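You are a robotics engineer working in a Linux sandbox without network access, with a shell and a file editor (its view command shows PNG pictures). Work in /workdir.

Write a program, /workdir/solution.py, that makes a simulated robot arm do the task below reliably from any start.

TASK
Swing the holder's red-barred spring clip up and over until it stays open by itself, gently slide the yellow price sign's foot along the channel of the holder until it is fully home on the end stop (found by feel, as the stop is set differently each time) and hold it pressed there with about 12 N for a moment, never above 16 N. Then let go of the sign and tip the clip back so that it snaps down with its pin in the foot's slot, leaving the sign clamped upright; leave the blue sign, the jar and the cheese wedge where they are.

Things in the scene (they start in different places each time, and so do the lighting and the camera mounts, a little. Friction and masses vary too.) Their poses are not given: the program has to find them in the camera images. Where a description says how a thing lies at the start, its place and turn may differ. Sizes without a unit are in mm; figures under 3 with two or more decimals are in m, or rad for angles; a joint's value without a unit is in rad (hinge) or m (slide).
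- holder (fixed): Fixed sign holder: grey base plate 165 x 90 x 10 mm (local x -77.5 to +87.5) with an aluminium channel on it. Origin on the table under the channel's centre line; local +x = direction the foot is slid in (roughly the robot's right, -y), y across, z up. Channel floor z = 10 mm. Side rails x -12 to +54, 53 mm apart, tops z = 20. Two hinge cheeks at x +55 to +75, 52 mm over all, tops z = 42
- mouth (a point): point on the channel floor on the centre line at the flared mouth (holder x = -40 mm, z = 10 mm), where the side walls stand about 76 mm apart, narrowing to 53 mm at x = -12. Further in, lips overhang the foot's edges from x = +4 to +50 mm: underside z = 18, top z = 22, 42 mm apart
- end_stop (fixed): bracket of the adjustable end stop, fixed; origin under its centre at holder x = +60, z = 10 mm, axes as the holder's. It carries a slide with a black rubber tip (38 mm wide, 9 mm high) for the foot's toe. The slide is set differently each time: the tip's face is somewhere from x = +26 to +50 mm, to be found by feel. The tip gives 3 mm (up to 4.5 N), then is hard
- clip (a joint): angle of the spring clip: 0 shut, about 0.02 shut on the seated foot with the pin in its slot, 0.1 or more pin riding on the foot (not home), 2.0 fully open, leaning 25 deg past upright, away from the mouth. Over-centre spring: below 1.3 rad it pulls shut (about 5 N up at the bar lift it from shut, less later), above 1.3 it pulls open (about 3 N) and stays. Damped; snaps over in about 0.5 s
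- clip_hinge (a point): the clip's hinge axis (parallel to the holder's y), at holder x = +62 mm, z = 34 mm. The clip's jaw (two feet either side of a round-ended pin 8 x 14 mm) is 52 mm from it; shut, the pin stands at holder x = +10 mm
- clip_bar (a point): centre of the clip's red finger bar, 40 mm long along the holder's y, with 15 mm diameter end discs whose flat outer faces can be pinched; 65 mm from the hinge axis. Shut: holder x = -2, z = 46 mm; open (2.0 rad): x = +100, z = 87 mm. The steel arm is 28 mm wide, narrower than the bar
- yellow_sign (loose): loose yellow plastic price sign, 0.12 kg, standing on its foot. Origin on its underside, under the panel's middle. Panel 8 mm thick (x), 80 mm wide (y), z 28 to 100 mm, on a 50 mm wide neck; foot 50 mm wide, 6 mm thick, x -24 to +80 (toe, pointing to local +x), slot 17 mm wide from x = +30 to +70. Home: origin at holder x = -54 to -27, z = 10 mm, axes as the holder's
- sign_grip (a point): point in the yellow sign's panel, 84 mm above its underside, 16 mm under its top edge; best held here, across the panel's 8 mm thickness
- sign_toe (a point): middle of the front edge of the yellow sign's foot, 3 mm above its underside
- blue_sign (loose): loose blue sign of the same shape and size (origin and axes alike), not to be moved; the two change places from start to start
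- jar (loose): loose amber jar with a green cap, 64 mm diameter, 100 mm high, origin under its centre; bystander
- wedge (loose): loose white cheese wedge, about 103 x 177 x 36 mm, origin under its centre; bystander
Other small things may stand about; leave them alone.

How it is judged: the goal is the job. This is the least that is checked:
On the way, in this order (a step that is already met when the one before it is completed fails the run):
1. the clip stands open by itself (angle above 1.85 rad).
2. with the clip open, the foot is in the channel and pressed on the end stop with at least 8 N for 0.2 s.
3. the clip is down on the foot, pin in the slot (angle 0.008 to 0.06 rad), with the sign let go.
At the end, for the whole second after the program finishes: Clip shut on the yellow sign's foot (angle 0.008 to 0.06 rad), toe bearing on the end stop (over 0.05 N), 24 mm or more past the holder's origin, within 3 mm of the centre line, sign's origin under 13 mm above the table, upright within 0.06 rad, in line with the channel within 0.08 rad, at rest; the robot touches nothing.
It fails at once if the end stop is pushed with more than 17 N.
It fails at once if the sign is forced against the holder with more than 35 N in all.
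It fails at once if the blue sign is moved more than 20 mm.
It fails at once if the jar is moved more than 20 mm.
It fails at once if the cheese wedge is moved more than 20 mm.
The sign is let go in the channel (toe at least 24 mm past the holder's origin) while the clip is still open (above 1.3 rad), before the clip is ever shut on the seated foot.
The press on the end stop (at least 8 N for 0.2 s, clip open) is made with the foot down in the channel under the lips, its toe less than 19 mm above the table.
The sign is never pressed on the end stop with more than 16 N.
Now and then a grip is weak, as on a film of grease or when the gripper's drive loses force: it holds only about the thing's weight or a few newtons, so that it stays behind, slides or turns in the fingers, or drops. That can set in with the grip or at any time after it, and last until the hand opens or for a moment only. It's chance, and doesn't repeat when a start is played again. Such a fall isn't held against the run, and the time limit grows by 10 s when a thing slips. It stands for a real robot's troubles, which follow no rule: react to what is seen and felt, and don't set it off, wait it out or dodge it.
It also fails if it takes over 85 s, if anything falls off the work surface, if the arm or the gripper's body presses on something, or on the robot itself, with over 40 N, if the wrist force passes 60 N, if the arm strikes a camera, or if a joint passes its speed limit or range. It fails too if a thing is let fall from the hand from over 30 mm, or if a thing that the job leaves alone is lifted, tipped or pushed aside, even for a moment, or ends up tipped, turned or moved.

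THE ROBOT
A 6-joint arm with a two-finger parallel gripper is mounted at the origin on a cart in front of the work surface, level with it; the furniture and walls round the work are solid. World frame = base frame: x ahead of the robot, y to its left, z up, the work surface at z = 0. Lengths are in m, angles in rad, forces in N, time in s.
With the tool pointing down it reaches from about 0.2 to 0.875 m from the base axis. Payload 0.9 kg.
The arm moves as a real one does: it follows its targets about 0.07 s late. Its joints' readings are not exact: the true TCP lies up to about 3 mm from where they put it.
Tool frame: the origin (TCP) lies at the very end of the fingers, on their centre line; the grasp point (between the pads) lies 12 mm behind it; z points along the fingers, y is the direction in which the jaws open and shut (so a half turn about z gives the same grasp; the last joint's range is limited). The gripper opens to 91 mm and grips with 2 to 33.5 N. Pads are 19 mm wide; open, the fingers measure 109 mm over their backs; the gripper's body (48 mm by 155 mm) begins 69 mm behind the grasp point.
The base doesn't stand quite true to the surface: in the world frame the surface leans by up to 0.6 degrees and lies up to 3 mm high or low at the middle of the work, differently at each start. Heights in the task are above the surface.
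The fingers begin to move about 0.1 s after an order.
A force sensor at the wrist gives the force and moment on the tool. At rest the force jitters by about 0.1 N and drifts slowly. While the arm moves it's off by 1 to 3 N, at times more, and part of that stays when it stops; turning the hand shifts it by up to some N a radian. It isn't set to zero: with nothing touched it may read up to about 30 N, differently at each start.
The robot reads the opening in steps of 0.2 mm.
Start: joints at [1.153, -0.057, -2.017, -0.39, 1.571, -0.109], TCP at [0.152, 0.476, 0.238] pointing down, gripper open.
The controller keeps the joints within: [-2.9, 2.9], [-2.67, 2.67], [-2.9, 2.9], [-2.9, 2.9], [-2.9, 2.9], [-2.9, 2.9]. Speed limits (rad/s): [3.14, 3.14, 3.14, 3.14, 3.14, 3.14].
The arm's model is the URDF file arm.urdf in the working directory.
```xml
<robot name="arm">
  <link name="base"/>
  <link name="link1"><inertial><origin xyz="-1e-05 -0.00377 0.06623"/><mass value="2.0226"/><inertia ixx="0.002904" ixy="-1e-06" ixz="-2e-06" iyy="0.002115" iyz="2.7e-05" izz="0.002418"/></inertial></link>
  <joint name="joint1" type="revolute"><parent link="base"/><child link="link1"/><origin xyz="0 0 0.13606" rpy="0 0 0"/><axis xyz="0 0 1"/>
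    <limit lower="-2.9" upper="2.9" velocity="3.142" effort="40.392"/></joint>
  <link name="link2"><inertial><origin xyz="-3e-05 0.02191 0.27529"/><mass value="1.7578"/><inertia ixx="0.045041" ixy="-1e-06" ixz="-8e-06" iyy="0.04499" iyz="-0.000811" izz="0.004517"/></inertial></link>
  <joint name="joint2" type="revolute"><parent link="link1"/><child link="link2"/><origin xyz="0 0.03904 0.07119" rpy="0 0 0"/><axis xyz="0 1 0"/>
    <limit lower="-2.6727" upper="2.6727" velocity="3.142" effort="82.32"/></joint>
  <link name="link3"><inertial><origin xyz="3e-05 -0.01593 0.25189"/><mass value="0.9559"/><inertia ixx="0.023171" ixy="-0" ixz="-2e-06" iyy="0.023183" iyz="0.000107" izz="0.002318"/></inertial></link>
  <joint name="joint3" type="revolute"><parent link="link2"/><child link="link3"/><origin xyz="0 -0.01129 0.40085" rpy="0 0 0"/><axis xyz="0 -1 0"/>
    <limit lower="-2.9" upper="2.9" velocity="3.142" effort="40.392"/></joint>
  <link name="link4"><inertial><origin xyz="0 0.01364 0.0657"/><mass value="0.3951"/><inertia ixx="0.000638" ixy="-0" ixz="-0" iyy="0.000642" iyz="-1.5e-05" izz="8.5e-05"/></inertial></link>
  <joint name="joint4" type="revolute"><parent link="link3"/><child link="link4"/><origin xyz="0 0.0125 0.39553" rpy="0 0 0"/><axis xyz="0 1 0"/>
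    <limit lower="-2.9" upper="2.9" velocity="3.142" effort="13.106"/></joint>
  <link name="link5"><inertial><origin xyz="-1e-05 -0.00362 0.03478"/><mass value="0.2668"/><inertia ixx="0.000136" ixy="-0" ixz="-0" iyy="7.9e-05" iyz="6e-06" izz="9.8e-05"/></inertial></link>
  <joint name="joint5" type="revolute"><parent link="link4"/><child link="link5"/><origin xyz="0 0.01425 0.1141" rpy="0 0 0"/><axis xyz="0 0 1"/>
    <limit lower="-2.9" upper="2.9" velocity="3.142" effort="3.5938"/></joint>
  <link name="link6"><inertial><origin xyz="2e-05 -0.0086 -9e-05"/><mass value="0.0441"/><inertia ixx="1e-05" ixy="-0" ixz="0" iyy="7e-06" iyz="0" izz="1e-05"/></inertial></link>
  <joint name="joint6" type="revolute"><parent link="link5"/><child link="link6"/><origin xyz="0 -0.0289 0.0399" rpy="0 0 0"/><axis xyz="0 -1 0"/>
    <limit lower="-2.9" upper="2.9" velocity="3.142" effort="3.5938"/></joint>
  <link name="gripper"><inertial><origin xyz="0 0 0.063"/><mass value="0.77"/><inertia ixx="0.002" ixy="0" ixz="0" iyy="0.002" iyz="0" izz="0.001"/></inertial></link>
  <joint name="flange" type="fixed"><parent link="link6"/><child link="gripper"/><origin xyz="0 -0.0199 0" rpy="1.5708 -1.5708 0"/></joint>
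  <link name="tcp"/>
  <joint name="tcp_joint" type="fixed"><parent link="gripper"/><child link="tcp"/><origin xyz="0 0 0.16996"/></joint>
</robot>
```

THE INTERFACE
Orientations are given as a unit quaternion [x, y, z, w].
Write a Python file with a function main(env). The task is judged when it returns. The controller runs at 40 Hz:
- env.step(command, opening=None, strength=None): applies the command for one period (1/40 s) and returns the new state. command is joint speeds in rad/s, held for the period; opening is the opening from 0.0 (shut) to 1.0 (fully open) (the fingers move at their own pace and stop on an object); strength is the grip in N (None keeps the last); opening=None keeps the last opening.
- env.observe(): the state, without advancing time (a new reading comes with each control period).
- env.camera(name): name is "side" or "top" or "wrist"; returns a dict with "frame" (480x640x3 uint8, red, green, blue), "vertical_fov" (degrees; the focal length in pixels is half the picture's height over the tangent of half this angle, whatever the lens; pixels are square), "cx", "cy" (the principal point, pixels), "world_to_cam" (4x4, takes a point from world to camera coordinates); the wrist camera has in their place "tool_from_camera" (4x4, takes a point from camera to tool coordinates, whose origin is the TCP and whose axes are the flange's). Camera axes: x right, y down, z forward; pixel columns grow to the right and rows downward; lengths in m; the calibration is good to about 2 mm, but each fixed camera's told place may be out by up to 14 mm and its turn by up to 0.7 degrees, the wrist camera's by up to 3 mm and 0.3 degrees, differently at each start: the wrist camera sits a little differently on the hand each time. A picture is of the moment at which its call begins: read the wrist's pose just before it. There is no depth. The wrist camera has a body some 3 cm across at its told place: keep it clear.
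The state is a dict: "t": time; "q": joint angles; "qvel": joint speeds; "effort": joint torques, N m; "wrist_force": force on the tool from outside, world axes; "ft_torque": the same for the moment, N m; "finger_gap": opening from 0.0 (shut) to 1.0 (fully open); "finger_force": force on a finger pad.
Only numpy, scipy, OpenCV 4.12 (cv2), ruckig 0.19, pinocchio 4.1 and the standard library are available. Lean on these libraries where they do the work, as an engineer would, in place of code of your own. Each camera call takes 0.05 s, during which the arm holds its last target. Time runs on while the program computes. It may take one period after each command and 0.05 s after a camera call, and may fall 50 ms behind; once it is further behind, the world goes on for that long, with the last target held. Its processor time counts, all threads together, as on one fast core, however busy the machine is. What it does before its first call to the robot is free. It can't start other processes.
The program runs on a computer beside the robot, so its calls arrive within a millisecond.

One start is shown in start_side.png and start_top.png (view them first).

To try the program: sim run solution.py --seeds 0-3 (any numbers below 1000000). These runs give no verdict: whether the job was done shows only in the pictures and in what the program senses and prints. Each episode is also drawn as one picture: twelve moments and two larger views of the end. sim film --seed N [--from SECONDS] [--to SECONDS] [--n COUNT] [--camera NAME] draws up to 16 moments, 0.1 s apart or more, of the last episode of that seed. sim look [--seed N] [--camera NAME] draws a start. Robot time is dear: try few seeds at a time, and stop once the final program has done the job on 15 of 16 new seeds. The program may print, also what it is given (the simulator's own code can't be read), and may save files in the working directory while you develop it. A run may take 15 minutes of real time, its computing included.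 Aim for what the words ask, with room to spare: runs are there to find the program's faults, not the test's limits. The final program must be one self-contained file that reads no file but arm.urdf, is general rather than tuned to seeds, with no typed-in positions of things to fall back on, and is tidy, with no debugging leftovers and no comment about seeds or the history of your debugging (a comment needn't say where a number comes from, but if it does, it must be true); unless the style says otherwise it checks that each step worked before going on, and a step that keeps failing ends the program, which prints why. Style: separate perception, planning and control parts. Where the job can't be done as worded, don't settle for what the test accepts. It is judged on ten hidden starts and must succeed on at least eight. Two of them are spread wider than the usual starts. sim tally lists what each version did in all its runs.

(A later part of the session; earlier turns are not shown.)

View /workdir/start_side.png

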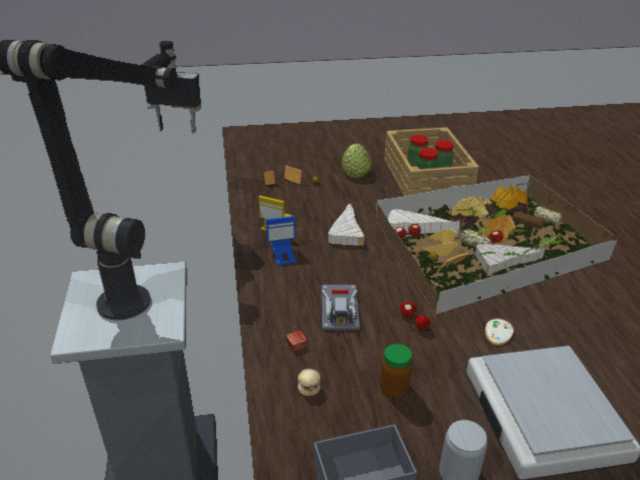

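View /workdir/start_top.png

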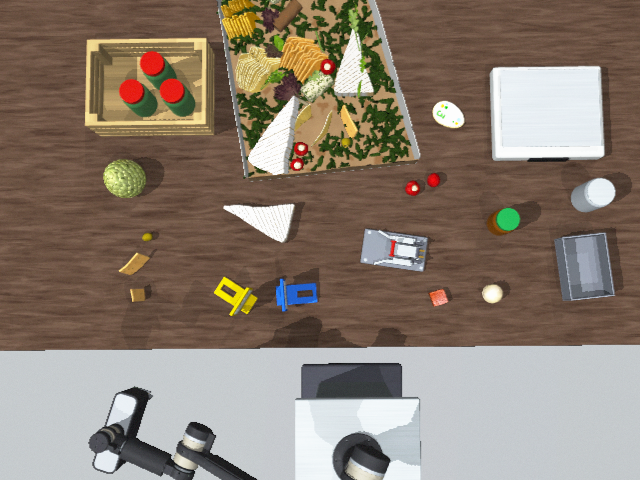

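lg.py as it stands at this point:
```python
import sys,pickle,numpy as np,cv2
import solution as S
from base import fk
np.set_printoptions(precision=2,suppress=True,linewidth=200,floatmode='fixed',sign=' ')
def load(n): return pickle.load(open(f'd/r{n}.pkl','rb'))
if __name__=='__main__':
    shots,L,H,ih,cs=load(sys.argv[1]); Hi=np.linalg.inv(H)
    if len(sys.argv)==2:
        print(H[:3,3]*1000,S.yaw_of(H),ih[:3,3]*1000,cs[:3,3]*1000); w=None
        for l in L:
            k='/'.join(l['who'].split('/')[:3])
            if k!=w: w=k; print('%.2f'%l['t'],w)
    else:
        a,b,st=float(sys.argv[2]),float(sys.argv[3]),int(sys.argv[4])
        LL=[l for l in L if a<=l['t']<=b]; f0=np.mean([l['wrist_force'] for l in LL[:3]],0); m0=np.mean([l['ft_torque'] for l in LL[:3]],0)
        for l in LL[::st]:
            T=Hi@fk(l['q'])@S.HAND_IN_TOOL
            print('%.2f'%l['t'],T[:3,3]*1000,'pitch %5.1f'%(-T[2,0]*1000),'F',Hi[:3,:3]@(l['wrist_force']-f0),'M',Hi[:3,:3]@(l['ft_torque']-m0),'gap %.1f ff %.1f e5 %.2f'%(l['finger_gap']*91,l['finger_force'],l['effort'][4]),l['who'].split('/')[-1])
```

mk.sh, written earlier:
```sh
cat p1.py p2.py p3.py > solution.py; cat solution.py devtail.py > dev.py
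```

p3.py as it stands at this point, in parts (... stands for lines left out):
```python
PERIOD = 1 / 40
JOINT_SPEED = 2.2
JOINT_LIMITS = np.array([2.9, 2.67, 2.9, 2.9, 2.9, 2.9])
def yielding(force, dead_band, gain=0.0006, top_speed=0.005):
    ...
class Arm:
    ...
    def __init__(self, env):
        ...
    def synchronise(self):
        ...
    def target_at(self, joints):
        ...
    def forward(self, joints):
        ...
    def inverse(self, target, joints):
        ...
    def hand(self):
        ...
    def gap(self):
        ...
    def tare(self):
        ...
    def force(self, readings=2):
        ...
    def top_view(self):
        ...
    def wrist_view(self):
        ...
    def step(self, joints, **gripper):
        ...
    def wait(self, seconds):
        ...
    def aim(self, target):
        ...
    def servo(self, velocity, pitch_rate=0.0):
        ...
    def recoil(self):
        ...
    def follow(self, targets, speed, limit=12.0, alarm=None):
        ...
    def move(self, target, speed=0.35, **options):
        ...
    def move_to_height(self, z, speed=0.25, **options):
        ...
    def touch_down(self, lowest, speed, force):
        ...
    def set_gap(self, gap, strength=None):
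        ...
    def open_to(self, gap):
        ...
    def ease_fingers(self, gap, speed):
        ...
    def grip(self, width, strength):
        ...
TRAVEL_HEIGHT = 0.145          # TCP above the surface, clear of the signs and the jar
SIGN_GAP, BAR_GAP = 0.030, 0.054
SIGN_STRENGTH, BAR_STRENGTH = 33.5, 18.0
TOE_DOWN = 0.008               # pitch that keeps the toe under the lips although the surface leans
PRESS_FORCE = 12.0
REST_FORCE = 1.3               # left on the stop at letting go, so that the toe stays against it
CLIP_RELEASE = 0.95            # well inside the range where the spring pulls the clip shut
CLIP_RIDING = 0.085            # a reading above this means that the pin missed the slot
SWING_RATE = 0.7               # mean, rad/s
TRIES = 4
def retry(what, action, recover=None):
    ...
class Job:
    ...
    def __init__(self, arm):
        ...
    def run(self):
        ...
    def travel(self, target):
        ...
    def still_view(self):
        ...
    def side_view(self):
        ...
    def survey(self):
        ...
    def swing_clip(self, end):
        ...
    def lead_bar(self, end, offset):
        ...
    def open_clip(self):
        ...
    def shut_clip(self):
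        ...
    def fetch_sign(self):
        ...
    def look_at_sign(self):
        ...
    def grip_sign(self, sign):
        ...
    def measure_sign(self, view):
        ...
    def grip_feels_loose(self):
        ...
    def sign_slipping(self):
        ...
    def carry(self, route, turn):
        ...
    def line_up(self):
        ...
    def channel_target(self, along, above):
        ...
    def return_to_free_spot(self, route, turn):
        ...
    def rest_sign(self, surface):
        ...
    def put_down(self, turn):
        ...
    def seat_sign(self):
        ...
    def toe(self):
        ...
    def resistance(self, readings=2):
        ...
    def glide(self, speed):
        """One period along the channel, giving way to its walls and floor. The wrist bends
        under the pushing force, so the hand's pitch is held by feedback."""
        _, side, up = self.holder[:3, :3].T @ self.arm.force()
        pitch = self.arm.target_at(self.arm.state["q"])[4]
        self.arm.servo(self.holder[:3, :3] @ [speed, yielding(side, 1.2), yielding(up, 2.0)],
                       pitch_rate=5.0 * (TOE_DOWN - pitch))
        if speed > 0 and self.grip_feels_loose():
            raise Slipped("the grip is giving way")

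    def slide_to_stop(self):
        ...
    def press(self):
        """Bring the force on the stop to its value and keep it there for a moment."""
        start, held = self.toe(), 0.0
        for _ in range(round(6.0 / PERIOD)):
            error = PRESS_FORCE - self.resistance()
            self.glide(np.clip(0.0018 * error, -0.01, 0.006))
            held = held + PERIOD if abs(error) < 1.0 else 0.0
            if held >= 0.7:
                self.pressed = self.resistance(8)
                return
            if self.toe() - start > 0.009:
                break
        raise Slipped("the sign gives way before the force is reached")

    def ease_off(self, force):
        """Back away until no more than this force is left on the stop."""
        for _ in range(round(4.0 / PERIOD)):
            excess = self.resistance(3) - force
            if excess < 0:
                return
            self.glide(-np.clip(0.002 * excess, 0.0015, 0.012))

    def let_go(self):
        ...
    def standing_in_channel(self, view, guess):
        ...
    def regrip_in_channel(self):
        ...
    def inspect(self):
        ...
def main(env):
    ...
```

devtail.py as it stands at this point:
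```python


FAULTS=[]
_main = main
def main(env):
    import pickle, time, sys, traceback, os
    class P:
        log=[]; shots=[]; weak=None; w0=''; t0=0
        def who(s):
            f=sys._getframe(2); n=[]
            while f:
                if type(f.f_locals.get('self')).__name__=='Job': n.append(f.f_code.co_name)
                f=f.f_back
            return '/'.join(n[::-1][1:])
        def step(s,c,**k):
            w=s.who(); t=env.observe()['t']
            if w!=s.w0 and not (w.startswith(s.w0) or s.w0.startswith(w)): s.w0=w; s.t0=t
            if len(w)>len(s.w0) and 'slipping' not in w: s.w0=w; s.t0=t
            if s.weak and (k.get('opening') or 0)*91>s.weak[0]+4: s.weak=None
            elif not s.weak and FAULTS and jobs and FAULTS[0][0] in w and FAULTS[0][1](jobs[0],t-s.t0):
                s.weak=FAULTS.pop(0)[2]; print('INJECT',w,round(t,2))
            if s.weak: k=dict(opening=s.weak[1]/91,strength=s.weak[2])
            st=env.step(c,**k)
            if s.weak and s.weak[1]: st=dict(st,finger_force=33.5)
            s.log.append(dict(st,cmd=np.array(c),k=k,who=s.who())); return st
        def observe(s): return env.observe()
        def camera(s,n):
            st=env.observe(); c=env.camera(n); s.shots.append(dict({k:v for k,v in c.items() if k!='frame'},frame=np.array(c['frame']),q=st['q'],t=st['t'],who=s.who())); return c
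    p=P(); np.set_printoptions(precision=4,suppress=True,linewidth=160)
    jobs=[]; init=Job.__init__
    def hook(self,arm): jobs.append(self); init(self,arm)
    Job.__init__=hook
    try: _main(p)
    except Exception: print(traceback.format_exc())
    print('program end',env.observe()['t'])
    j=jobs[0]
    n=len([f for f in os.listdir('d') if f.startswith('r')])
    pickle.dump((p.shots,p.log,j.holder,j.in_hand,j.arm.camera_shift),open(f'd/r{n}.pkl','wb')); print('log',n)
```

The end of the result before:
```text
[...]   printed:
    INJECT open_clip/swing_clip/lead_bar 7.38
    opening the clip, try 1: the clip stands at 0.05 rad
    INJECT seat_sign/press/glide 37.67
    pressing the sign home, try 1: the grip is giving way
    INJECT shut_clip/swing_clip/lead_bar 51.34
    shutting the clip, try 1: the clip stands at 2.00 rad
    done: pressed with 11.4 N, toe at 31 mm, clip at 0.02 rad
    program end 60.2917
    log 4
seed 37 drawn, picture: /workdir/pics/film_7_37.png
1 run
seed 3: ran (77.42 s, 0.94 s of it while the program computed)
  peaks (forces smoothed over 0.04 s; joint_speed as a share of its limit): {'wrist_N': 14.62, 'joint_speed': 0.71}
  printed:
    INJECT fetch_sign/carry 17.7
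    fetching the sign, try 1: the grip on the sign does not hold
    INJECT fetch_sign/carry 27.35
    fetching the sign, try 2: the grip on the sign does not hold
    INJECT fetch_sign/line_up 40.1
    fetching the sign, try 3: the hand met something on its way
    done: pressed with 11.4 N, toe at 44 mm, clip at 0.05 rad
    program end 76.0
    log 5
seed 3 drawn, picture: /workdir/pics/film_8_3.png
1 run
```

```bash
cd /workdir; python3 lg.py 5 | sed -n 10,70p; python3 lg.py 5 39.6 45.5 5; python3 lg.py 4 35.5 48 6; sim film --seed 3 --from 26 --to 48 --n 16 --camera wrist
```

View /workdir/pics/film_7_37.png

```text
7.05 open_clip/swing_clip/lead_bar
9.72 open_clip/swing_clip
10.70 open_clip/swing_clip/still_view
11.00 fetch_sign/look_at_sign
11.03 fetch_sign/look_at_sign/travel
12.82 fetch_sign/look_at_sign/still_view
13.28 fetch_sign
14.68 fetch_sign/grip_sign
15.70 fetch_sign/carry
18.18 fetch_sign/put_down/rest_sign
19.15 fetch_sign/put_down
19.73 fetch_sign/look_at_sign
19.75 fetch_sign/look_at_sign/travel
20.57 fetch_sign/look_at_sign/still_view
20.88 fetch_sign
22.25 fetch_sign/grip_sign
23.27 fetch_sign/carry
27.77 fetch_sign/return_to_free_spot/rest_sign
28.12 fetch_sign/return_to_free_spot
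31.25 fetch_sign/put_down/rest_sign
33.02 fetch_sign/put_down
33.65 fetch_sign/look_at_sign
33.67 fetch_sign/look_at_sign/travel
34.38 fetch_sign/look_at_sign/still_view
34.73 fetch_sign
36.08 fetch_sign/grip_sign
37.10 fetch_sign/carry
39.08 fetch_sign/line_up
39.10 fetch_sign/line_up/still_view
39.40 fetch_sign/line_up
40.45 fetch_sign/return_to_free_spot/rest_sign
41.12 fetch_sign/return_to_free_spot
44.25 fetch_sign/put_down/rest_sign
46.15 fetch_sign/put_down
46.77 fetch_sign/look_at_sign
46.80 fetch_sign/look_at_sign/travel
47.60 fetch_sign/look_at_sign/still_view
47.90 fetch_sign
49.25 fetch_sign/grip_sign
50.27 fetch_sign/carry
52.25 fetch_sign/line_up
52.27 fetch_sign/line_up/still_view
52.58 fetch_sign/line_up
53.80 seat_sign
54.83 seat_sign/slide_to_stop/glide
57.45 seat_sign/slide_to_stop
57.75 seat_sign/slide_to_stop/glide
61.05 seat_sign/press/glide
64.15 seat_sign/let_go/ease_off
67.12 seat_sign/let_go
69.03 shut_clip/swing_clip
71.83 shut_clip/swing_clip/lead_bar
73.33 shut_clip/swing_clip
74.28 shut_clip/swing_clip/still_view
74.58 inspect/side_view
74.60 inspect/side_view/travel
75.72 inspect/side_view/still_view
39.60 [-112.11    0.21   88.78] pitch   4.8 F [-0.02 -0.05 -0.16] M [-0.00  0.02 -0.01] gap 7.9 ff 33.5 e5 0.03 line_up
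39.73 [-112.75    0.13   88.62] pitch   8.2 F [ 0.27 -0.12  0.11] M [ 0.01 -0.00  0.00] gap 7.9 ff 33.5 e5 0.04 line_up
39.85 [-112.48    0.03   88.58] pitch   8.5 F [ 0.29 -0.22 -0.10] M [-0.00  0.01  0.01] gap 7.9 ff 33.5 e5 0.03 line_up
39.98 [-112.12   -0.14   88.45] pitch   8.3 F [ 0.41 -0.05  0.00] M [-0.00 -0.00  0.02] gap 7.9 ff 33.5 e5 -0.00 line_up
40.10 [-111.85    0.03   86.17] pitch   7.7 F [ 0.46  0.01 -0.31] M [-0.00  0.00  0.01] gap 7.9 ff 33.5 e5 -0.04 line_up
40.23 [-111.82   -0.32   81.31] pitch   7.9 F [-0.32 -0.12  0.85] M [-0.01 -0.00  0.03] gap 8.3 ff 33.5 e5 -0.06 line_up
40.35 [-111.77    0.35   78.93] pitch   7.8 F [-1.37 -0.70  4.15] M [-0.11  0.23 -0.04] gap 9.1 ff 33.5 e5 -0.17 line_up
40.48 [-111.66    0.67   78.74] pitch   7.4 F [-0.97 -0.94  4.29] M [-0.17  0.18  0.01] gap 9.1 ff 33.5 e5 -0.10 rest_sign
40.60 [-111.67    0.68   78.74] pitch   7.5 F [-0.85 -0.88  4.22] M [-0.14  0.17  0.01] gap 9.1 ff 33.5 e5 -0.09 rest_sign
40.73 [-111.60    1.18   78.64] pitch   7.1 F [-1.30 -1.13  5.07] M [-0.19  0.26  0.00] gap 9.1 ff 33.5 e5 -0.14 rest_sign
40.85 [-111.50    1.53   76.14] pitch   6.9 F [-2.11 -0.62  5.89] M [-0.08  0.23  0.01] gap 9.1 ff 33.5 e5 -0.16 rest_sign
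40.98 [-111.51    1.59   72.88] pitch   7.0 F [-1.20  0.45  5.71] M [ 0.02  0.21 -0.00] gap 9.5 ff 33.5 e5 -0.20 rest_sign
41.10 [-111.60    1.33   69.29] pitch   7.3 F [-1.29  0.10  5.61] M [ 0.04  0.19  0.00] gap 9.8 ff 33.5 e5 -0.23 rest_sign
41.23 [-111.71    0.95   67.30] pitch   7.7 F [-1.22  0.76  5.33] M [ 0.09  0.18  0.00] gap 10.0 ff 2.0 e5 -0.27 return_to_free_spot
41.35 [-111.86   -0.44   65.54] pitch   7.6 F [ 0.00  0.54  1.55] M [ 0.02  0.09 -0.00] gap 12.3 ff 0.3 e5 -0.13 return_to_free_spot
41.48 [-111.90   -1.09   64.65] pitch   7.8 F [ 0.33  0.19  1.00] M [ 0.04  0.01  0.01] gap 16.0 ff 0.1 e5 -0.08 return_to_free_spot
41.60 [-111.94   -1.23   64.43] pitch   8.0 F [-0.45  0.36  1.41] M [ 0.01  0.08 -0.00] gap 18.3 ff 0.3 e5 -0.08 return_to_free_spot
41.73 [-111.95   -1.23   64.43] pitch   7.9 F [ 0.01 -0.14  1.38] M [ 0.00  0.05  0.01] gap 12.5 ff 0.2 e5 -0.09 return_to_free_spot
41.85 [-107.92   -0.65   66.09] pitch  -1.4 F [ 0.41 -0.56  7.54] M [-0.20 -0.14 -0.03] gap 7.9 ff 33.1 e5 0.22 return_to_free_spot
41.98 [-107.96   -0.63   66.09] pitch  -1.5 F [ 0.00 -0.51  7.48] M [-0.17 -0.20 -0.00] gap 7.9 ff 33.1 e5 0.24 return_to_free_spot
42.10 [-107.95   -0.65   66.09] pitch  -1.6 F [ 0.28 -0.49  7.24] M [-0.18 -0.24 -0.00] gap 7.9 ff 33.1 e5 0.24 return_to_free_spot
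42.23 [-107.97   -0.64   66.10] pitch  -1.6 F [ 0.29 -0.57  7.19] M [-0.17 -0.22 -0.02] gap 7.9 ff 33.1 e5 0.24 return_to_free_spot
42.35 [-108.20   -1.24   66.24] pitch  -0.3 F [ 0.82  0.61  3.09] M [ 0.19 -0.30  0.03] gap 7.9 ff 33.1 e5 0.31 return_to_free_spot
42.48 [-111.05   -3.06   69.01] pitch  10.6 F [ 0.51 -0.47 -0.82] M [-0.02 -0.02  0.02] gap 7.9 ff 33.3 e5 0.05 return_to_free_spot
42.60 [-112.47   -1.72   79.69] pitch  10.9 F [ 0.27 -0.98  0.05] M [ 0.00 -0.01  0.00] gap 7.9 ff 33.3 e5 -0.05 return_to_free_spot
42.73 [-113.05    0.05   90.35] pitch   9.4 F [ 1.05  0.24  0.75] M [ 0.02 -0.01  0.00] gap 7.9 ff 33.3 e5 -0.06 return_to_free_spot
42.85 [-112.83    0.54   95.10] pitch   8.4 F [ 0.28  0.09 -0.33] M [ 0.02 -0.00  0.02] gap 7.9 ff 33.3 e5 -0.06 return_to_free_spot
42.98 [-112.76    0.41   95.49] pitch   8.1 F [ 0.21  0.03 -0.43] M [ 0.01  0.01  0.01] gap 7.9 ff 33.3 e5 -0.07 return_to_free_spot
43.10 [-111.85    0.18   95.62] pitch   4.3 F [-0.03  0.22 -0.55] M [ 0.00  0.00  0.01] gap 7.9 ff 33.3 e5 -0.07 return_to_free_spot
43.23 [-110.64   -0.01   95.80] pitch   0.4 F [ 0.16  0.28  0.22] M [ 0.03  0.00  0.01] gap 7.9 ff 33.3 e5 -0.06 return_to_free_spot
43.35 [-110.43   -0.02   96.10] pitch  -0.0 F [-0.01 -0.09 -0.53] M [-0.00  0.01  0.01] gap 7.9 ff 33.3 e5 -0.08 return_to_free_spot
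43.48 [-111.29   -2.73   96.86] pitch  -0.7 F [ 0.62  0.17  0.18] M [ 0.04 -0.01 -0.00] gap 7.9 ff 33.3 e5 -0.05 return_to_free_spot
43.60 [-119.07  -10.38   96.44] pitch  -3.8 F [ 0.56  1.63 -0.15] M [ 0.01 -0.00  0.01] gap 7.9 ff 33.3 e5 0.05 return_to_free_spot
43.73 [-132.46  -19.83   96.17] pitch   1.7 F [ 0.00 -0.47  0.63] M [-0.01 -0.02  0.02] gap 7.9 ff 33.3 e5 -0.06 return_to_free_spot
43.85 [-145.47  -29.74   96.09] pitch   1.6 F [-0.13  0.42 -0.01] M [ 0.02  0.07  0.01] gap 7.9 ff 33.3 e5 -0.11 return_to_free_spot
43.98 [-155.46  -39.28   95.97] pitch   1.0 F [ 0.81 -0.30  0.01] M [-0.03  0.02  0.01] gap 7.9 ff 33.3 e5 -0.10 return_to_free_spot
44.10 [-161.70  -45.33   95.97] pitch   0.6 F [-0.35 -0.08 -0.31] M [-0.03  0.04  0.03] gap 7.9 ff 33.3 e5 -0.11 return_to_free_spot
44.23 [-163.33  -47.24   95.98] pitch   0.2 F [ 0.09 -0.05 -0.23] M [ 0.01  0.02  0.02] gap 7.9 ff 33.3 e5 -0.09 return_to_free_spot
44.35 [-163.31  -47.29   96.01] pitch  -0.0 F [ 0.04  0.25 -0.14] M [ 0.00  0.00  0.01] gap 7.9 ff 33.3 e5 -0.07 rest_sign
44.48 [-163.28  -47.22   96.05] pitch  -0.2 F [ 0.09  0.26 -0.08] M [ 0.00  0.01 -0.01] gap 7.9 ff 33.3 e5 -0.08 rest_sign
44.60 [-163.20  -46.90   94.43] pitch  -0.7 F [ 0.21  0.18  0.09] M [ 0.01  0.01  0.01] gap 7.9 ff 33.3 e5 -0.07 rest_sign
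44.73 [-163.26  -47.18   90.76] pitch  -0.4 F [ 0.60  0.01  0.04] M [ 0.01 -0.01  0.01] gap 7.9 ff 33.3 e5 -0.08 rest_sign
44.85 [-163.28  -47.31   87.17] pitch  -0.3 F [ 0.39 -0.01 -0.09] M [-0.01 -0.02  0.00] gap 7.9 ff 33.3 e5 -0.08 rest_sign
44.98 [-163.25  -47.35   83.81] pitch  -0.1 F [ 0.23 -0.32 -0.19] M [-0.01  0.01 -0.01] gap 7.9 ff 33.3 e5 -0.07 rest_sign
45.10 [-163.17  -47.36   80.58] pitch  -0.1 F [ 0.54 -0.03 -0.30] M [-0.02 -0.01  0.01] gap 7.9 ff 33.3 e5 -0.08 rest_sign
45.23 [-163.07  -47.38   77.43] pitch  -0.1 F [ 0.51  0.26 -0.08] M [-0.02 -0.00  0.01] gap 7.9 ff 33.3 e5 -0.08 rest_sign
45.35 [-163.05  -47.37   74.28] pitch  -0.0 F [-0.10  0.38 -0.00] M [ 0.00 -0.00  0.00] gap 7.9 ff 33.3 e5 -0.08 rest_sign
45.48 [-163.04  -47.37   71.15] pitch  -0.1 F [ 0.02  0.11  0.28] M [ 0.00  0.01  0.02] gap 7.9 ff 33.3 e5 -0.08 rest_sign
35.52 [-54.08  -0.25  72.07] pitch   8.1 F [-0.06 -0.02 -0.01] M [-0.00 -0.01 -0.01] gap 7.9 ff 33.4 e5 0.10 glide
35.67 [-52.89  -0.24  72.09] pitch   8.1 F [-0.13  0.23  0.16] M [-0.02  0.02  0.01] gap 7.9 ff 33.4 e5 0.09 glide
35.82 [-51.71  -0.24  72.11] pitch   8.1 F [-0.05  0.47 -0.03] M [ 0.01  0.00 -0.00] gap 7.9 ff 33.4 e5 0.07 glide
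35.97 [-50.53  -0.24  72.11] pitch   8.1 F [-0.25  0.48 -0.24] M [ 0.00  0.01 -0.01] gap 7.9 ff 33.4 e5 0.05 glide
36.12 [-49.36  -0.21  72.12] pitch   8.1 F [-0.33  0.45  0.03] M [-0.02  0.04 -0.00] gap 7.9 ff 33.4 e5 0.01 glide
36.27 [-48.82   0.05  72.18] pitch  10.3 F [-1.46 -0.58  1.36] M [-0.22  0.15 -0.05] gap 7.9 ff 33.4 e5 -0.05 glide
36.42 [-48.21   0.21  72.25] pitch  10.5 F [-2.51 -0.70  1.96] M [-0.21  0.37 -0.05] gap 7.7 ff 33.4 e5 -0.29 glide
36.57 [-47.35   0.12  72.27] pitch   9.0 F [-3.70 -0.21  2.20] M [-0.15  0.63 -0.02] gap 7.7 ff 33.4 e5 -0.63 glide
36.72 [-46.52   0.06  72.34] pitch   8.0 F [-4.59 -0.03  2.08] M [-0.09  0.92 -0.01] gap 7.7 ff 33.5 e5 -0.94 glide
36.87 [-45.95   0.09  72.46] pitch   8.3 F [-6.86 -0.24  3.05] M [-0.21  1.38 -0.04] gap 7.7 ff 33.5 e5 -1.09 glide
37.02 [-45.84   0.21  72.57] pitch   9.4 F [-8.31 -1.02  4.33] M [-0.35  1.66 -0.06] gap 7.7 ff 33.5 e5 -1.27 glide
37.17 [-45.76   0.26  72.62] pitch  10.2 F [-9.51 -1.39  5.30] M [-0.44  1.90 -0.08] gap 7.7 ff 33.5 e5 -1.45 glide
37.32 [-45.71   0.28  72.66] pitch  10.6 F [-10.42  -1.59   5.81] M [-0.51  2.07 -0.12] gap 7.7 ff 33.5 e5 -1.66 glide
37.47 [-45.63   0.20  72.77] pitch  10.7 F [-9.80 -1.37  4.71] M [-0.43  2.03 -0.10] gap 7.7 ff 33.5 e5 -1.90 glide
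37.62 [-45.50   0.12  72.91] pitch  10.7 F [-10.24  -1.09   4.48] M [-0.36  2.15 -0.09] gap 7.7 ff 33.5 e5 -2.12 glide
37.77 [-42.61   0.20  74.12] pitch   1.9 F [-5.58  0.28  2.41] M [ 0.05  1.17  0.02] gap 11.8 ff 3.0 e5 -1.21 glide
37.92 [-43.09   0.17  74.57] pitch   4.0 F [-5.83  0.55  2.31] M [ 0.04  1.20  0.01] gap 10.2 ff 3.1 e5 -1.03 glide
38.07 [-43.65   0.02  74.90] pitch   6.3 F [-4.45  0.66  1.57] M [ 0.11  1.00 -0.01] gap 8.6 ff 3.0 e5 -0.95 glide
38.22 [-43.66  -0.25  75.21] pitch   6.1 F [-3.41  0.60 -0.07] M [ 0.14  0.79  0.04] gap 8.8 ff 3.0 e5 -0.92 glide
38.37 [-43.75  -0.35  75.72] pitch   5.4 F [-2.43  0.70 -0.75] M [ 0.16  0.68  0.02] gap 9.0 ff 3.0 e5 -0.77 glide
38.52 [-43.93  -0.50  75.97] pitch   5.5 F [-1.87  0.47 -1.42] M [ 0.15  0.56  0.00] gap 9.1 ff 3.0 e5 -0.49 glide
38.67 [-44.35  -0.54  76.02] pitch   7.2 F [-1.43  0.54 -1.84] M [ 0.17  0.49  0.01] gap 9.1 ff 3.0 e5 -0.41 glide
38.82 [-44.74  -0.56  76.02] pitch   8.1 F [-1.00  0.44 -2.40] M [ 0.15  0.42  0.02] gap 9.1 ff 3.0 e5 -0.34 regrip_in_channel
38.97 [-44.97  -0.59  75.97] pitch   8.5 F [-0.98  0.40 -2.54] M [ 0.16  0.40  0.02] gap 9.0 ff 3.0 e5 -0.30 regrip_in_channel
39.12 [-44.82  -0.64  76.08] pitch   7.5 F [-0.14 -0.10 -1.63] M [ 0.04  0.16  0.01] gap 11.1 ff 0.3 e5 -0.14 regrip_in_channel
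39.27 [-44.84  -0.59  76.17] pitch   7.6 F [-0.36 -0.16 -1.75] M [ 0.02  0.13  0.01] gap 17.0 ff 0.3 e5 -0.03 regrip_in_channel
39.42 [-43.02  -1.35  76.29] pitch   3.8 F [ 0.07  0.42 -1.13] M [ 0.04  0.05  0.01] gap 29.2 ff 0.0 e5 0.05 regrip_in_channel
39.57 [-44.33  -0.54  76.38] pitch   8.2 F [ 0.37 -0.46 -1.51] M [ 0.02  0.07  0.01] gap 30.0 ff 0.0 e5 0.05 regrip_in_channel
39.72 [-44.62  -0.10  74.31] pitch   5.2 F [-0.06  0.10 -1.04] M [ 0.04  0.04  0.00] gap 30.0 ff 0.0 e5 0.06 regrip_in_channel
39.87 [-45.94  -0.17  70.91] pitch   6.7 F [ 0.56  0.27 -1.38] M [ 0.05  0.06  0.02] gap 30.0 ff 0.0 e5 0.06 regrip_in_channel
40.02 [-46.31  -0.08  70.15] pitch   7.3 F [ 0.38  0.30 -1.23] M [ 0.04  0.05  0.02] gap 30.0 ff 0.0 e5 0.07 grip_sign
40.17 [-46.42  -0.03  70.06] pitch   7.6 F [ 0.34  0.32 -1.30] M [ 0.03  0.05  0.01] gap 27.1 ff 0.0 e5 0.07 grip_sign
40.32 [-46.44  -0.03  70.02] pitch   7.8 F [ 0.33  0.34 -1.36] M [ 0.04  0.03  0.00] gap 20.6 ff 0.0 e5 0.07 grip_sign
40.47 [-46.84   0.08  69.96] pitch   9.4 F [-0.20  0.04 -1.10] M [-0.01  0.09  0.01] gap 13.9 ff 0.1 e5 0.05 grip_sign
40.62 [-48.68   1.25  70.24] pitch  12.1 F [-0.79 -0.04  2.10] M [-0.04  0.06 -0.06] gap 7.9 ff 33.4 e5 -0.05 grip_sign
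40.77 [-48.65   1.24  70.25] pitch  12.0 F [-1.17 -0.47  2.62] M [-0.13  0.10 -0.03] gap 7.9 ff 33.4 e5 -0.05 grip_sign
40.92 [-48.61   1.30  70.30] pitch  13.1 F [-2.20 -0.42  3.76] M [-0.15  0.24 -0.01] gap 7.9 ff 33.4 e5 -0.06 grip_sign
41.12 [-47.92   0.92  70.25] pitch  11.1 F [-3.65  0.02  3.78] M [ 0.00  0.51 -0.00] gap 7.9 ff 33.3 e5 -0.56 glide
41.27 [-47.47   0.79  70.30] pitch  10.3 F [-4.20  0.81  3.96] M [ 0.13  0.65  0.06] gap 7.9 ff 33.3 e5 -0.79 glide
41.42 [-46.93   0.69  70.42] pitch   9.3 F [-4.69  1.17  3.30] M [ 0.21  0.82  0.07] gap 7.7 ff 33.4 e5 -1.03 glide
41.57 [-46.27   0.58  70.52] pitch   8.9 F [-5.20  1.54  2.51] M [ 0.31  1.02  0.11] gap 7.7 ff 33.4 e5 -1.22 glide
41.72 [-46.09   0.64  70.61] pitch   9.5 F [-7.44  0.92  3.97] M [ 0.17  1.44  0.07] gap 7.7 ff 33.4 e5 -1.33 glide
41.87 [-46.01   0.66  70.69] pitch  10.0 F [-8.40  0.45  4.56] M [ 0.08  1.67  0.04] gap 7.7 ff 33.4 e5 -1.50 glide
42.02 [-45.89   0.64  70.78] pitch  10.3 F [-9.23  0.20  4.78] M [ 0.09  1.86  0.02] gap 7.7 ff 33.4 e5 -1.69 glide
42.17 [-45.83   0.64  70.90] pitch  10.4 F [-9.31  0.35  4.30] M [ 0.06  1.93  0.03] gap 7.7 ff 33.4 e5 -1.91 glide
42.32 [-45.76   0.62  70.96] pitch  10.5 F [-9.71  0.57  3.96] M [ 0.11  2.03  0.02] gap 7.7 ff 33.4 e5 -2.13 glide
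42.47 [-45.69   0.59  71.03] pitch  10.4 F [-9.89  0.59  3.80] M [ 0.13  2.12  0.01] gap 7.7 ff 33.5 e5 -2.33 glide
42.62 [-45.56   0.57  71.16] pitch   9.7 F [-10.47   0.44   3.71] M [ 0.09  2.22  0.04] gap 7.7 ff 33.5 e5 -2.44 glide
42.77 [-45.52   0.49  71.22] pitch   9.4 F [-10.67   0.50   3.09] M [ 0.14  2.27  0.04] gap 7.7 ff 33.6 e5 -2.51 glide
42.92 [-45.46   0.45  71.27] pitch   9.1 F [-10.61   0.66   2.81] M [ 0.14  2.35  0.01] gap 7.7 ff 33.6 e5 -2.59 glide
43.07 [-45.44   0.37  71.28] pitch   8.9 F [-10.81   0.67   2.42] M [ 0.17  2.41  0.03] gap 7.7 ff 33.6 e5 -2.65 glide
43.22 [-45.38   0.38  71.39] pitch   8.5 F [-11.23   0.58   2.30] M [ 0.15  2.44  0.02] gap 7.7 ff 33.6 e5 -2.67 glide
43.37 [-45.35   0.30  71.40] pitch   8.4 F [-10.96   0.91   2.22] M [ 0.18  2.45  0.03] gap 7.7 ff 33.6 e5 -2.69 glide
43.52 [-45.32   0.24  71.44] pitch   8.4 F [-11.02   0.92   2.05] M [ 0.21  2.45  0.03] gap 7.7 ff 33.6 e5 -2.72 glide
43.67 [-45.29   0.19  71.46] pitch   8.5 F [-11.13   1.00   1.97] M [ 0.23  2.49  0.03] gap 7.7 ff 33.7 e5 -2.75 glide
43.82 [-45.17   0.09  71.67] pitch   7.3 F [-9.63  1.43 -0.28] M [ 0.35  2.31  0.08] gap 7.9 ff 33.7 e5 -2.62 glide
43.97 [-45.22  -0.14  71.71] pitch   5.0 F [-6.64  2.22 -3.40] M [ 0.54  1.85  0.13] gap 7.9 ff 33.8 e5 -2.22 glide
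44.12 [-45.52  -0.42  71.78] pitch   4.2 F [-5.18  2.28 -3.62] M [ 0.55  1.48  0.14] gap 7.9 ff 33.7 e5 -1.84 glide
44.27 [-45.76  -0.65  71.91] pitch   4.1 F [-4.18  1.83 -3.38] M [ 0.46  1.23  0.13] gap 7.7 ff 33.7 e5 -1.49 glide
44.42 [-45.72  -0.79  72.43] pitch   3.0 F [-3.98  2.46 -4.79] M [ 0.58  1.27  0.10] gap 7.9 ff 33.7 e5 -1.64 glide
44.57 [-45.83  -0.91  72.83] pitch   2.8 F [-3.10  3.42 -6.28] M [ 0.81  1.11  0.10] gap 7.9 ff 33.7 e5 -1.56 glide
44.72 [-45.82  -0.98  72.94] pitch   3.1 F [-2.85  3.52 -6.97] M [ 0.83  1.01  0.10] gap 7.9 ff 33.7 e5 -1.19 glide
44.87 [-46.11  -0.82  72.95] pitch   5.1 F [-2.37  1.68 -6.71] M [ 0.53  0.90  0.09] gap 7.9 ff 33.6 e5 -0.93 glide
45.02 [-46.39  -0.66  72.97] pitch   6.6 F [-2.15  0.44 -6.18] M [ 0.26  0.83  0.06] gap 7.7 ff 33.6 e5 -0.74 glide
45.17 [-46.59  -0.54  72.96] pitch   7.6 F [-1.81 -0.01 -6.35] M [ 0.11  0.73  0.03] gap 7.7 ff 33.6 e5 -0.60 glide
45.32 [-46.69  -0.42  73.00] pitch   8.2 F [-1.78 -0.56 -6.40] M [-0.01  0.71  0.01] gap 7.7 ff 33.6 e5 -0.49 glide
45.47 [-46.76  -0.07  72.96] pitch   8.2 F [-1.97 -0.95 -5.48] M [-0.19  0.77 -0.03] gap 7.7 ff 33.6 e5 -0.50 glide
45.62 [-46.98   0.26  72.87] pitch   7.8 F [-2.03 -1.07 -4.80] M [-0.30  0.75 -0.06] gap 7.7 ff 33.6 e5 -0.41 glide
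45.77 [-47.26   0.56  72.85] pitch   7.6 F [-1.85 -1.20 -4.88] M [-0.25  0.66 -0.05] gap 7.7 ff 33.6 e5 -0.34 glide
45.92 [-47.49   0.80  72.84] pitch   7.7 F [-1.28 -0.97 -4.83] M [-0.21  0.58 -0.05] gap 7.7 ff 33.6 e5 -0.29 glide
46.07 [-47.69   1.00  72.84] pitch   7.9 F [-0.98 -0.96 -4.48] M [-0.17  0.51 -0.06] gap 7.7 ff 33.5 e5 -0.23 glide
46.22 [-47.90   1.13  72.80] pitch   7.9 F [-1.01 -0.77 -4.32] M [-0.17  0.45 -0.05] gap 7.7 ff 33.5 e5 -0.19 glide
46.42 [-48.05   1.23  72.78] pitch   8.1 F [-0.70 -0.58 -4.37] M [-0.14  0.39 -0.05] gap 7.9 ff 33.5 e5 -0.15 let_go
46.57 [-47.90   1.58  73.09] pitch   7.3 F [-0.04  0.14 -2.35] M [ 0.01  0.16  0.02] gap 8.1 ff 1.3 e5 -0.11 let_go
46.72 [-47.94   1.60  73.09] pitch   7.3 F [-0.25 -0.16 -2.01] M [ 0.02  0.16  0.01] gap 8.6 ff 0.3 e5 -0.05 let_go
46.87 [-48.00   1.60  73.06] pitch   7.6 F [-0.29  0.10 -1.70] M [ 0.03  0.16  0.00] gap 9.3 ff 0.3 e5 -0.05 let_go
47.02 [-48.25   1.22  72.74] pitch   8.3 F [-0.52  0.14 -1.65] M [ 0.03  0.12  0.01] gap 9.8 ff 0.3 e5 -0.04 let_go
47.17 [-48.45   0.85  72.43] pitch   8.8 F [-0.26  0.37 -1.60] M [ 0.06  0.14  0.02] gap 10.5 ff 0.3 e5 -0.03 let_go
47.32 [-48.14   0.64  72.40] pitch   7.9 F [-0.04  0.29 -1.11] M [ 0.04  0.03  0.01] gap 14.2 ff 0.0 e5 -0.01 let_go
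47.47 [-46.67  -0.14  72.31] pitch   5.2 F [ 0.04 -0.44 -0.90] M [ 0.04  0.05  0.01] gap 28.6 ff 0.0 e5 0.05 let_go
47.67 [-47.39  -0.84  72.14] pitch   8.3 F [ 0.75  0.37 -1.44] M [ 0.03  0.04  0.01] gap 30.0 ff 0.0 e5 0.07 let_go
47.82 [-48.53  -1.99  83.38] pitch  11.0 F [-0.09 -0.36 -2.02] M [ 0.03  0.06  0.02] gap 30.0 ff 0.0 e5 0.06 let_go
47.97 [-48.28  -1.23 110.85] pitch   9.9 F [ 0.62  0.38 -1.68] M [ 0.05  0.02 -0.01] gap 30.0 ff 0.0 e5 0.06 let_go
picture: /workdir/pics/part_0_3.png
```

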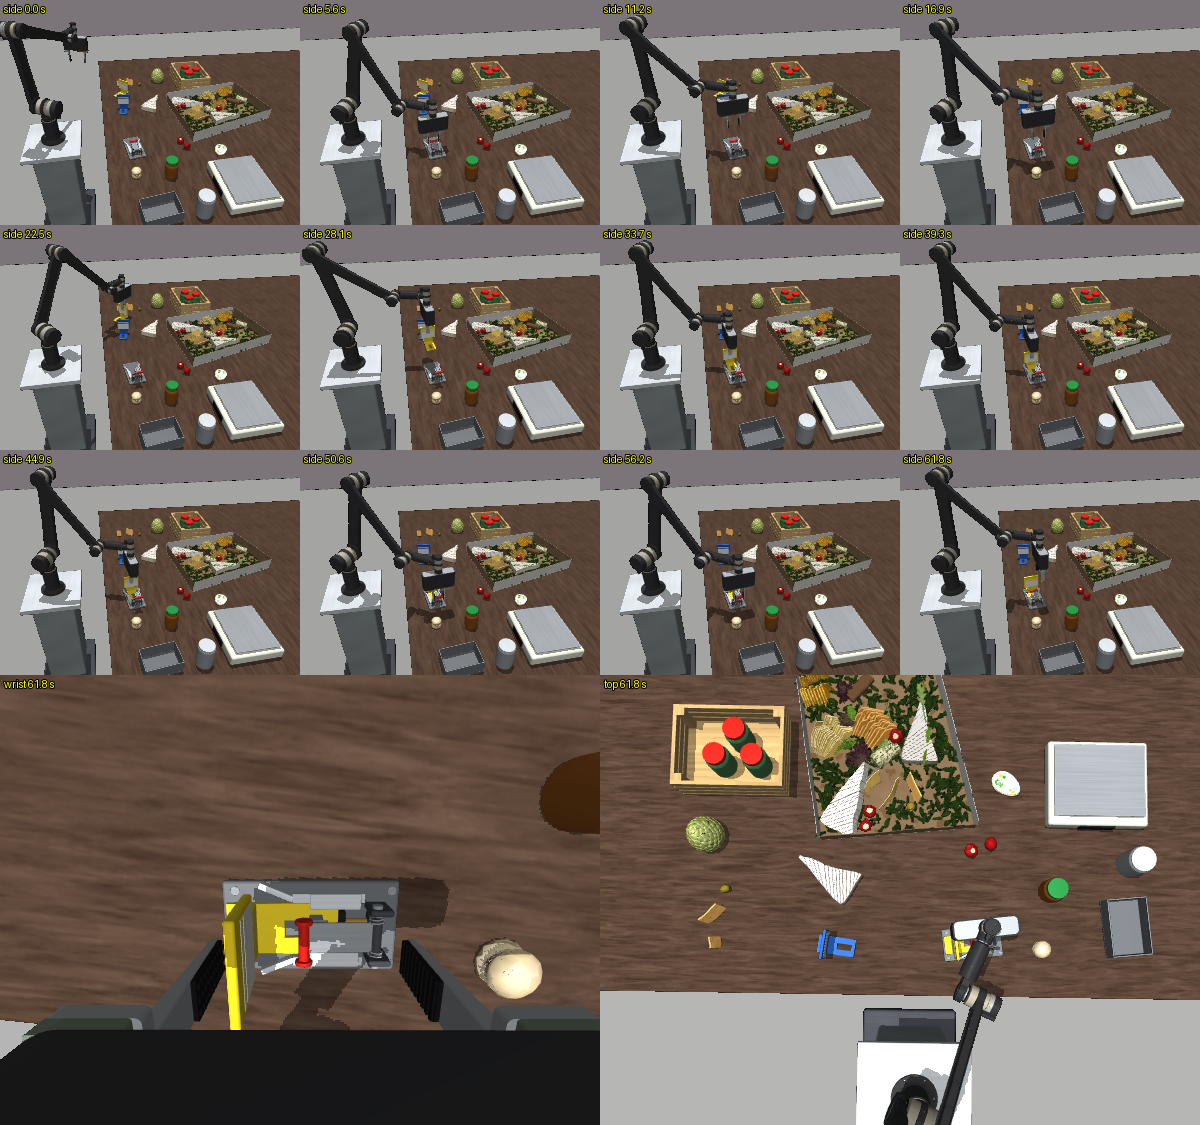

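```bash
cd /workdir; python3 - <<'E'
def sub(s,a,b):
    assert s.count(a)==1,(a,s.count(a)); return s.replace(a,b)
s=open('p3.py').read()
s=sub(s,"yielding(up, 2.0)],","yielding(up - 1.0, 1.2)],")
s=sub(s,'''giving way to its walls and floor. The wrist bends
        under the pushing force, so the hand's pitch is held by feedback."""''','''giving way to its walls and bearing lightly on its floor.
        The wrist bends under the pushing force, so the hand's pitch is held by feedback."""''')
s=sub(s,"np.clip(0.0018 * error, -0.01, 0.006)","np.clip(0.0025 * error, -0.01, 0.005)")
s=sub(s,"abs(error) < 1.0 else","abs(error) < 0.8 else")
s=sub(s,"np.clip(0.002 * excess, 0.0015, 0.012)","np.clip(0.002 * excess, 0.002, 0.008)")
open('p3.py','w').write(s)
s=open('devtail.py').read()
s=sub(s,"    try: _main(p)\n",'''    global fit_sign
    fs=fit_sign; rec=[]
    def spy(*a):
        r=fs(*a); w=sys._getframe(1).f_code.co_name
        if p.log[-1]['t']>1: rec.append('%s %.2f/%.3f'%(w[:5],r[1],np.arccos(min(1,r[0][2,2]))))
        return r
    fit_sign=spy
    try: _main(p)
''').replace("    print('program end'","    fit_sign=fs; Job.__init__=init; print(' | '.join(rec))\n    print('program end'")
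open('devtail.py','w').write(s)
E
sh mk.sh; sim run dev.py --seeds 54; sim run dev.py --seeds 63;  sim run dev.py --seeds 75; sim run dev.py --seeds 25
cat > sm.py <<'E'
from lg import *
for n in sys.argv[1:]:
    shots,L,H,ih,cs=load(n); R=H[:3,:3].T
    f0=np.mean([l['wrist_force'] for l in L if l['who'].endswith('line_up')][-6:],0); print('log',n,'cam',cs[:2,3]*1000,'ih',ih[:3,3]*1000)
    for k in ('seat_sign$','slide_to_stop','press','ease_off'):
        Q=[l for l in L if k in l['who']+'$']; F=np.array([R@(l['wrist_force']-f0) for l in Q]); P=np.array([(np.linalg.inv(H)@fk(l['q']))[:3,3] for l in Q])*1000
        print('  %-14s %.1fs'%(k,len(Q)/40),'min',F.min(0),'max',F.max(0),'last',F[-4:].mean(0),'pos',P[-1])
E
python3 sm.py 6 7 8 9
```

```text
seed 54: ran (44.91 s, 0.58 s of it while the program computed)
  peaks (forces smoothed over 0.04 s; joint_speed as a share of its limit): {'wrist_N': 13.15, 'joint_speed': 0.71}
  printed:
    done: pressed with 11.5 N, toe at 48 mm, clip at 0.02 rad
    find_ 0.95/0.012 | measu 0.72/0.007 | measu 0.70/0.009 | measu 0.55/0.037 | stand 0.58/0.016 | stand 0.47/0.016
    program end 43.5333
    log 6
seed 54 drawn, picture: /workdir/pics/film_9_54.png
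1 run
seed 63: ran (42.76 s, 0.68 s of it while the program computed)
  peaks (forces smoothed over 0.04 s; joint_speed as a share of its limit): {'wrist_N': 13.23, 'joint_speed': 0.7}
  printed:
    done: pressed with 12.2 N, toe at 37 mm, clip at 0.03 rad
    find_ 0.93/0.004 | measu 0.78/0.001 | measu 0.74/0.005 | measu 0.65/0.015 | stand 0.67/0.010 | stand 0.55/0.018
    program end 41.4
    log 7
seed 63 drawn, picture: /workdir/pics/film_10_63.png
1 run
seed 75: ran (54.15 s, 0.88 s of it while the program computed)
  peaks (forces smoothed over 0.04 s; joint_speed as a share of its limit): {'wrist_N': 12.96, 'joint_speed': 0.71}
  printed:
    done: pressed with 11.6 N, toe at 47 mm, clip at 0.05 rad
    find_ 0.86/0.011 | measu 0.69/0.011 | find_ 1.00/0.019 | measu 0.79/0.009 | measu 0.77/0.005 | measu 0.65/0.021 | stand 0.66/0.023 | stand 0.49/0.021
    program end 52.75
    log 8
seed 75 drawn, picture: /workdir/pics/film_11_75.png
1 run
seed 25: ran (45.14 s, 1.02 s of it while the program computed)
  peaks (forces smoothed over 0.04 s; joint_speed as a share of its limit): {'wrist_N': 13.75, 'joint_speed': 0.7}
  printed:
    done: pressed with 11.6 N, toe at 30 mm, clip at 0.03 rad
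    find_ 0.86/0.014 | measu 0.72/0.004 | measu 0.69/0.005 | measu 0.57/0.024 | stand 0.71/0.023 | stand 0.48/0.005
    program end 43.7833
    log 9
seed 25 drawn, picture: /workdir/pics/film_12_25.png
1 run
log 6 cam [ 1.23  0.52] ih [  0.13   0.10 -60.39]
  seat_sign$     0.9s min [-0.67 -0.52 -0.33] max [ 0.55  0.24  2.74] last [-0.42 -0.35  1.71] pos [-110.95    0.92   73.52]
  slide_to_stop  6.8s min [-2.79 -1.14 -0.74] max [ 0.40  0.62  2.88] last [-2.49 -0.94  1.99] pos [-29.30   0.75  73.40]
  press          2.5s min [-11.72  -3.14   2.61] max [-3.06 -0.79  7.94] last [-11.59  -0.83   3.45] pos [-26.77   0.53  74.41]
  ease_off       2.5s min [-11.68  -1.40  -6.50] max [-1.24  2.91  3.35] last [-1.38 -1.06  0.39] pos [-30.00   0.29  74.96]
log 7 cam [ 1.06  1.08] ih [  0.02   0.36 -59.67]
  seat_sign$     0.8s min [-0.19 -0.42 -0.05] max [ 0.33  0.32  3.06] last [-0.11 -0.15  1.89] pos [-88.51   0.06  71.19]
  slide_to_stop  4.3s min [-2.85 -0.78  0.43] max [ 0.11  0.60  4.31] last [-2.45 -0.64  1.71] pos [-41.49  -0.29  71.92]
  press          2.6s min [-12.53  -1.80   2.09] max [-2.91 -0.80  3.71] last [-12.49  -0.94   2.76] pos [-38.69  -0.45  73.26]
  ease_off       2.2s min [-12.62  -1.05  -2.36] max [-1.30  1.58  2.73] last [-1.54  0.76 -0.15] pos [-42.37  -0.68  72.38]
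log 8 cam [ 0.83  2.95] ih [  0.43  -0.21 -59.77]
  seat_sign$     1.1s min [-0.17 -0.65 -0.34] max [ 0.39  0.35  2.53] last [ 0.04 -0.21  1.58] pos [-110.30    1.38   70.44]
  slide_to_stop  6.6s min [-2.56 -0.97 -0.81] max [ 0.68  0.46  3.21] last [-2.28 -0.89  1.20] pos [-31.05   1.25  70.34]
  press          2.8s min [-11.62  -3.41   1.38] max [-2.91 -0.83  6.20] last [-11.52  -2.12   2.58] pos [-28.51   1.20  71.46]
  ease_off       2.2s min [-11.49  -2.14  -2.34] max [-1.19  1.74  2.54] last [-1.31  0.87 -0.39] pos [-31.92  -0.59  72.17]
log 9 cam [ 2.01  2.35] ih [ -0.51   0.01 -61.46]
  seat_sign$     0.9s min [-0.29 -0.32 -0.31] max [ 0.38  0.39  2.21] last [-0.17 -0.17  1.78] pos [-109.52    0.70   72.81]
  slide_to_stop  4.5s min [-2.71 -0.78  1.41] max [ 0.22  0.78  3.59] last [-2.44 -0.27  3.49] pos [-48.43   0.69  73.22]
  press          3.2s min [-11.67  -2.67   3.57] max [-2.79 -0.20  7.04] last [-11.60  -0.83   3.60] pos [-45.36   0.41  74.48]
  ease_off       2.2s min [-11.65  -0.62  -6.21] max [-1.15  3.25  3.57] last [-1.31  0.78 -5.90] pos [-47.26  -0.88  75.86]
```

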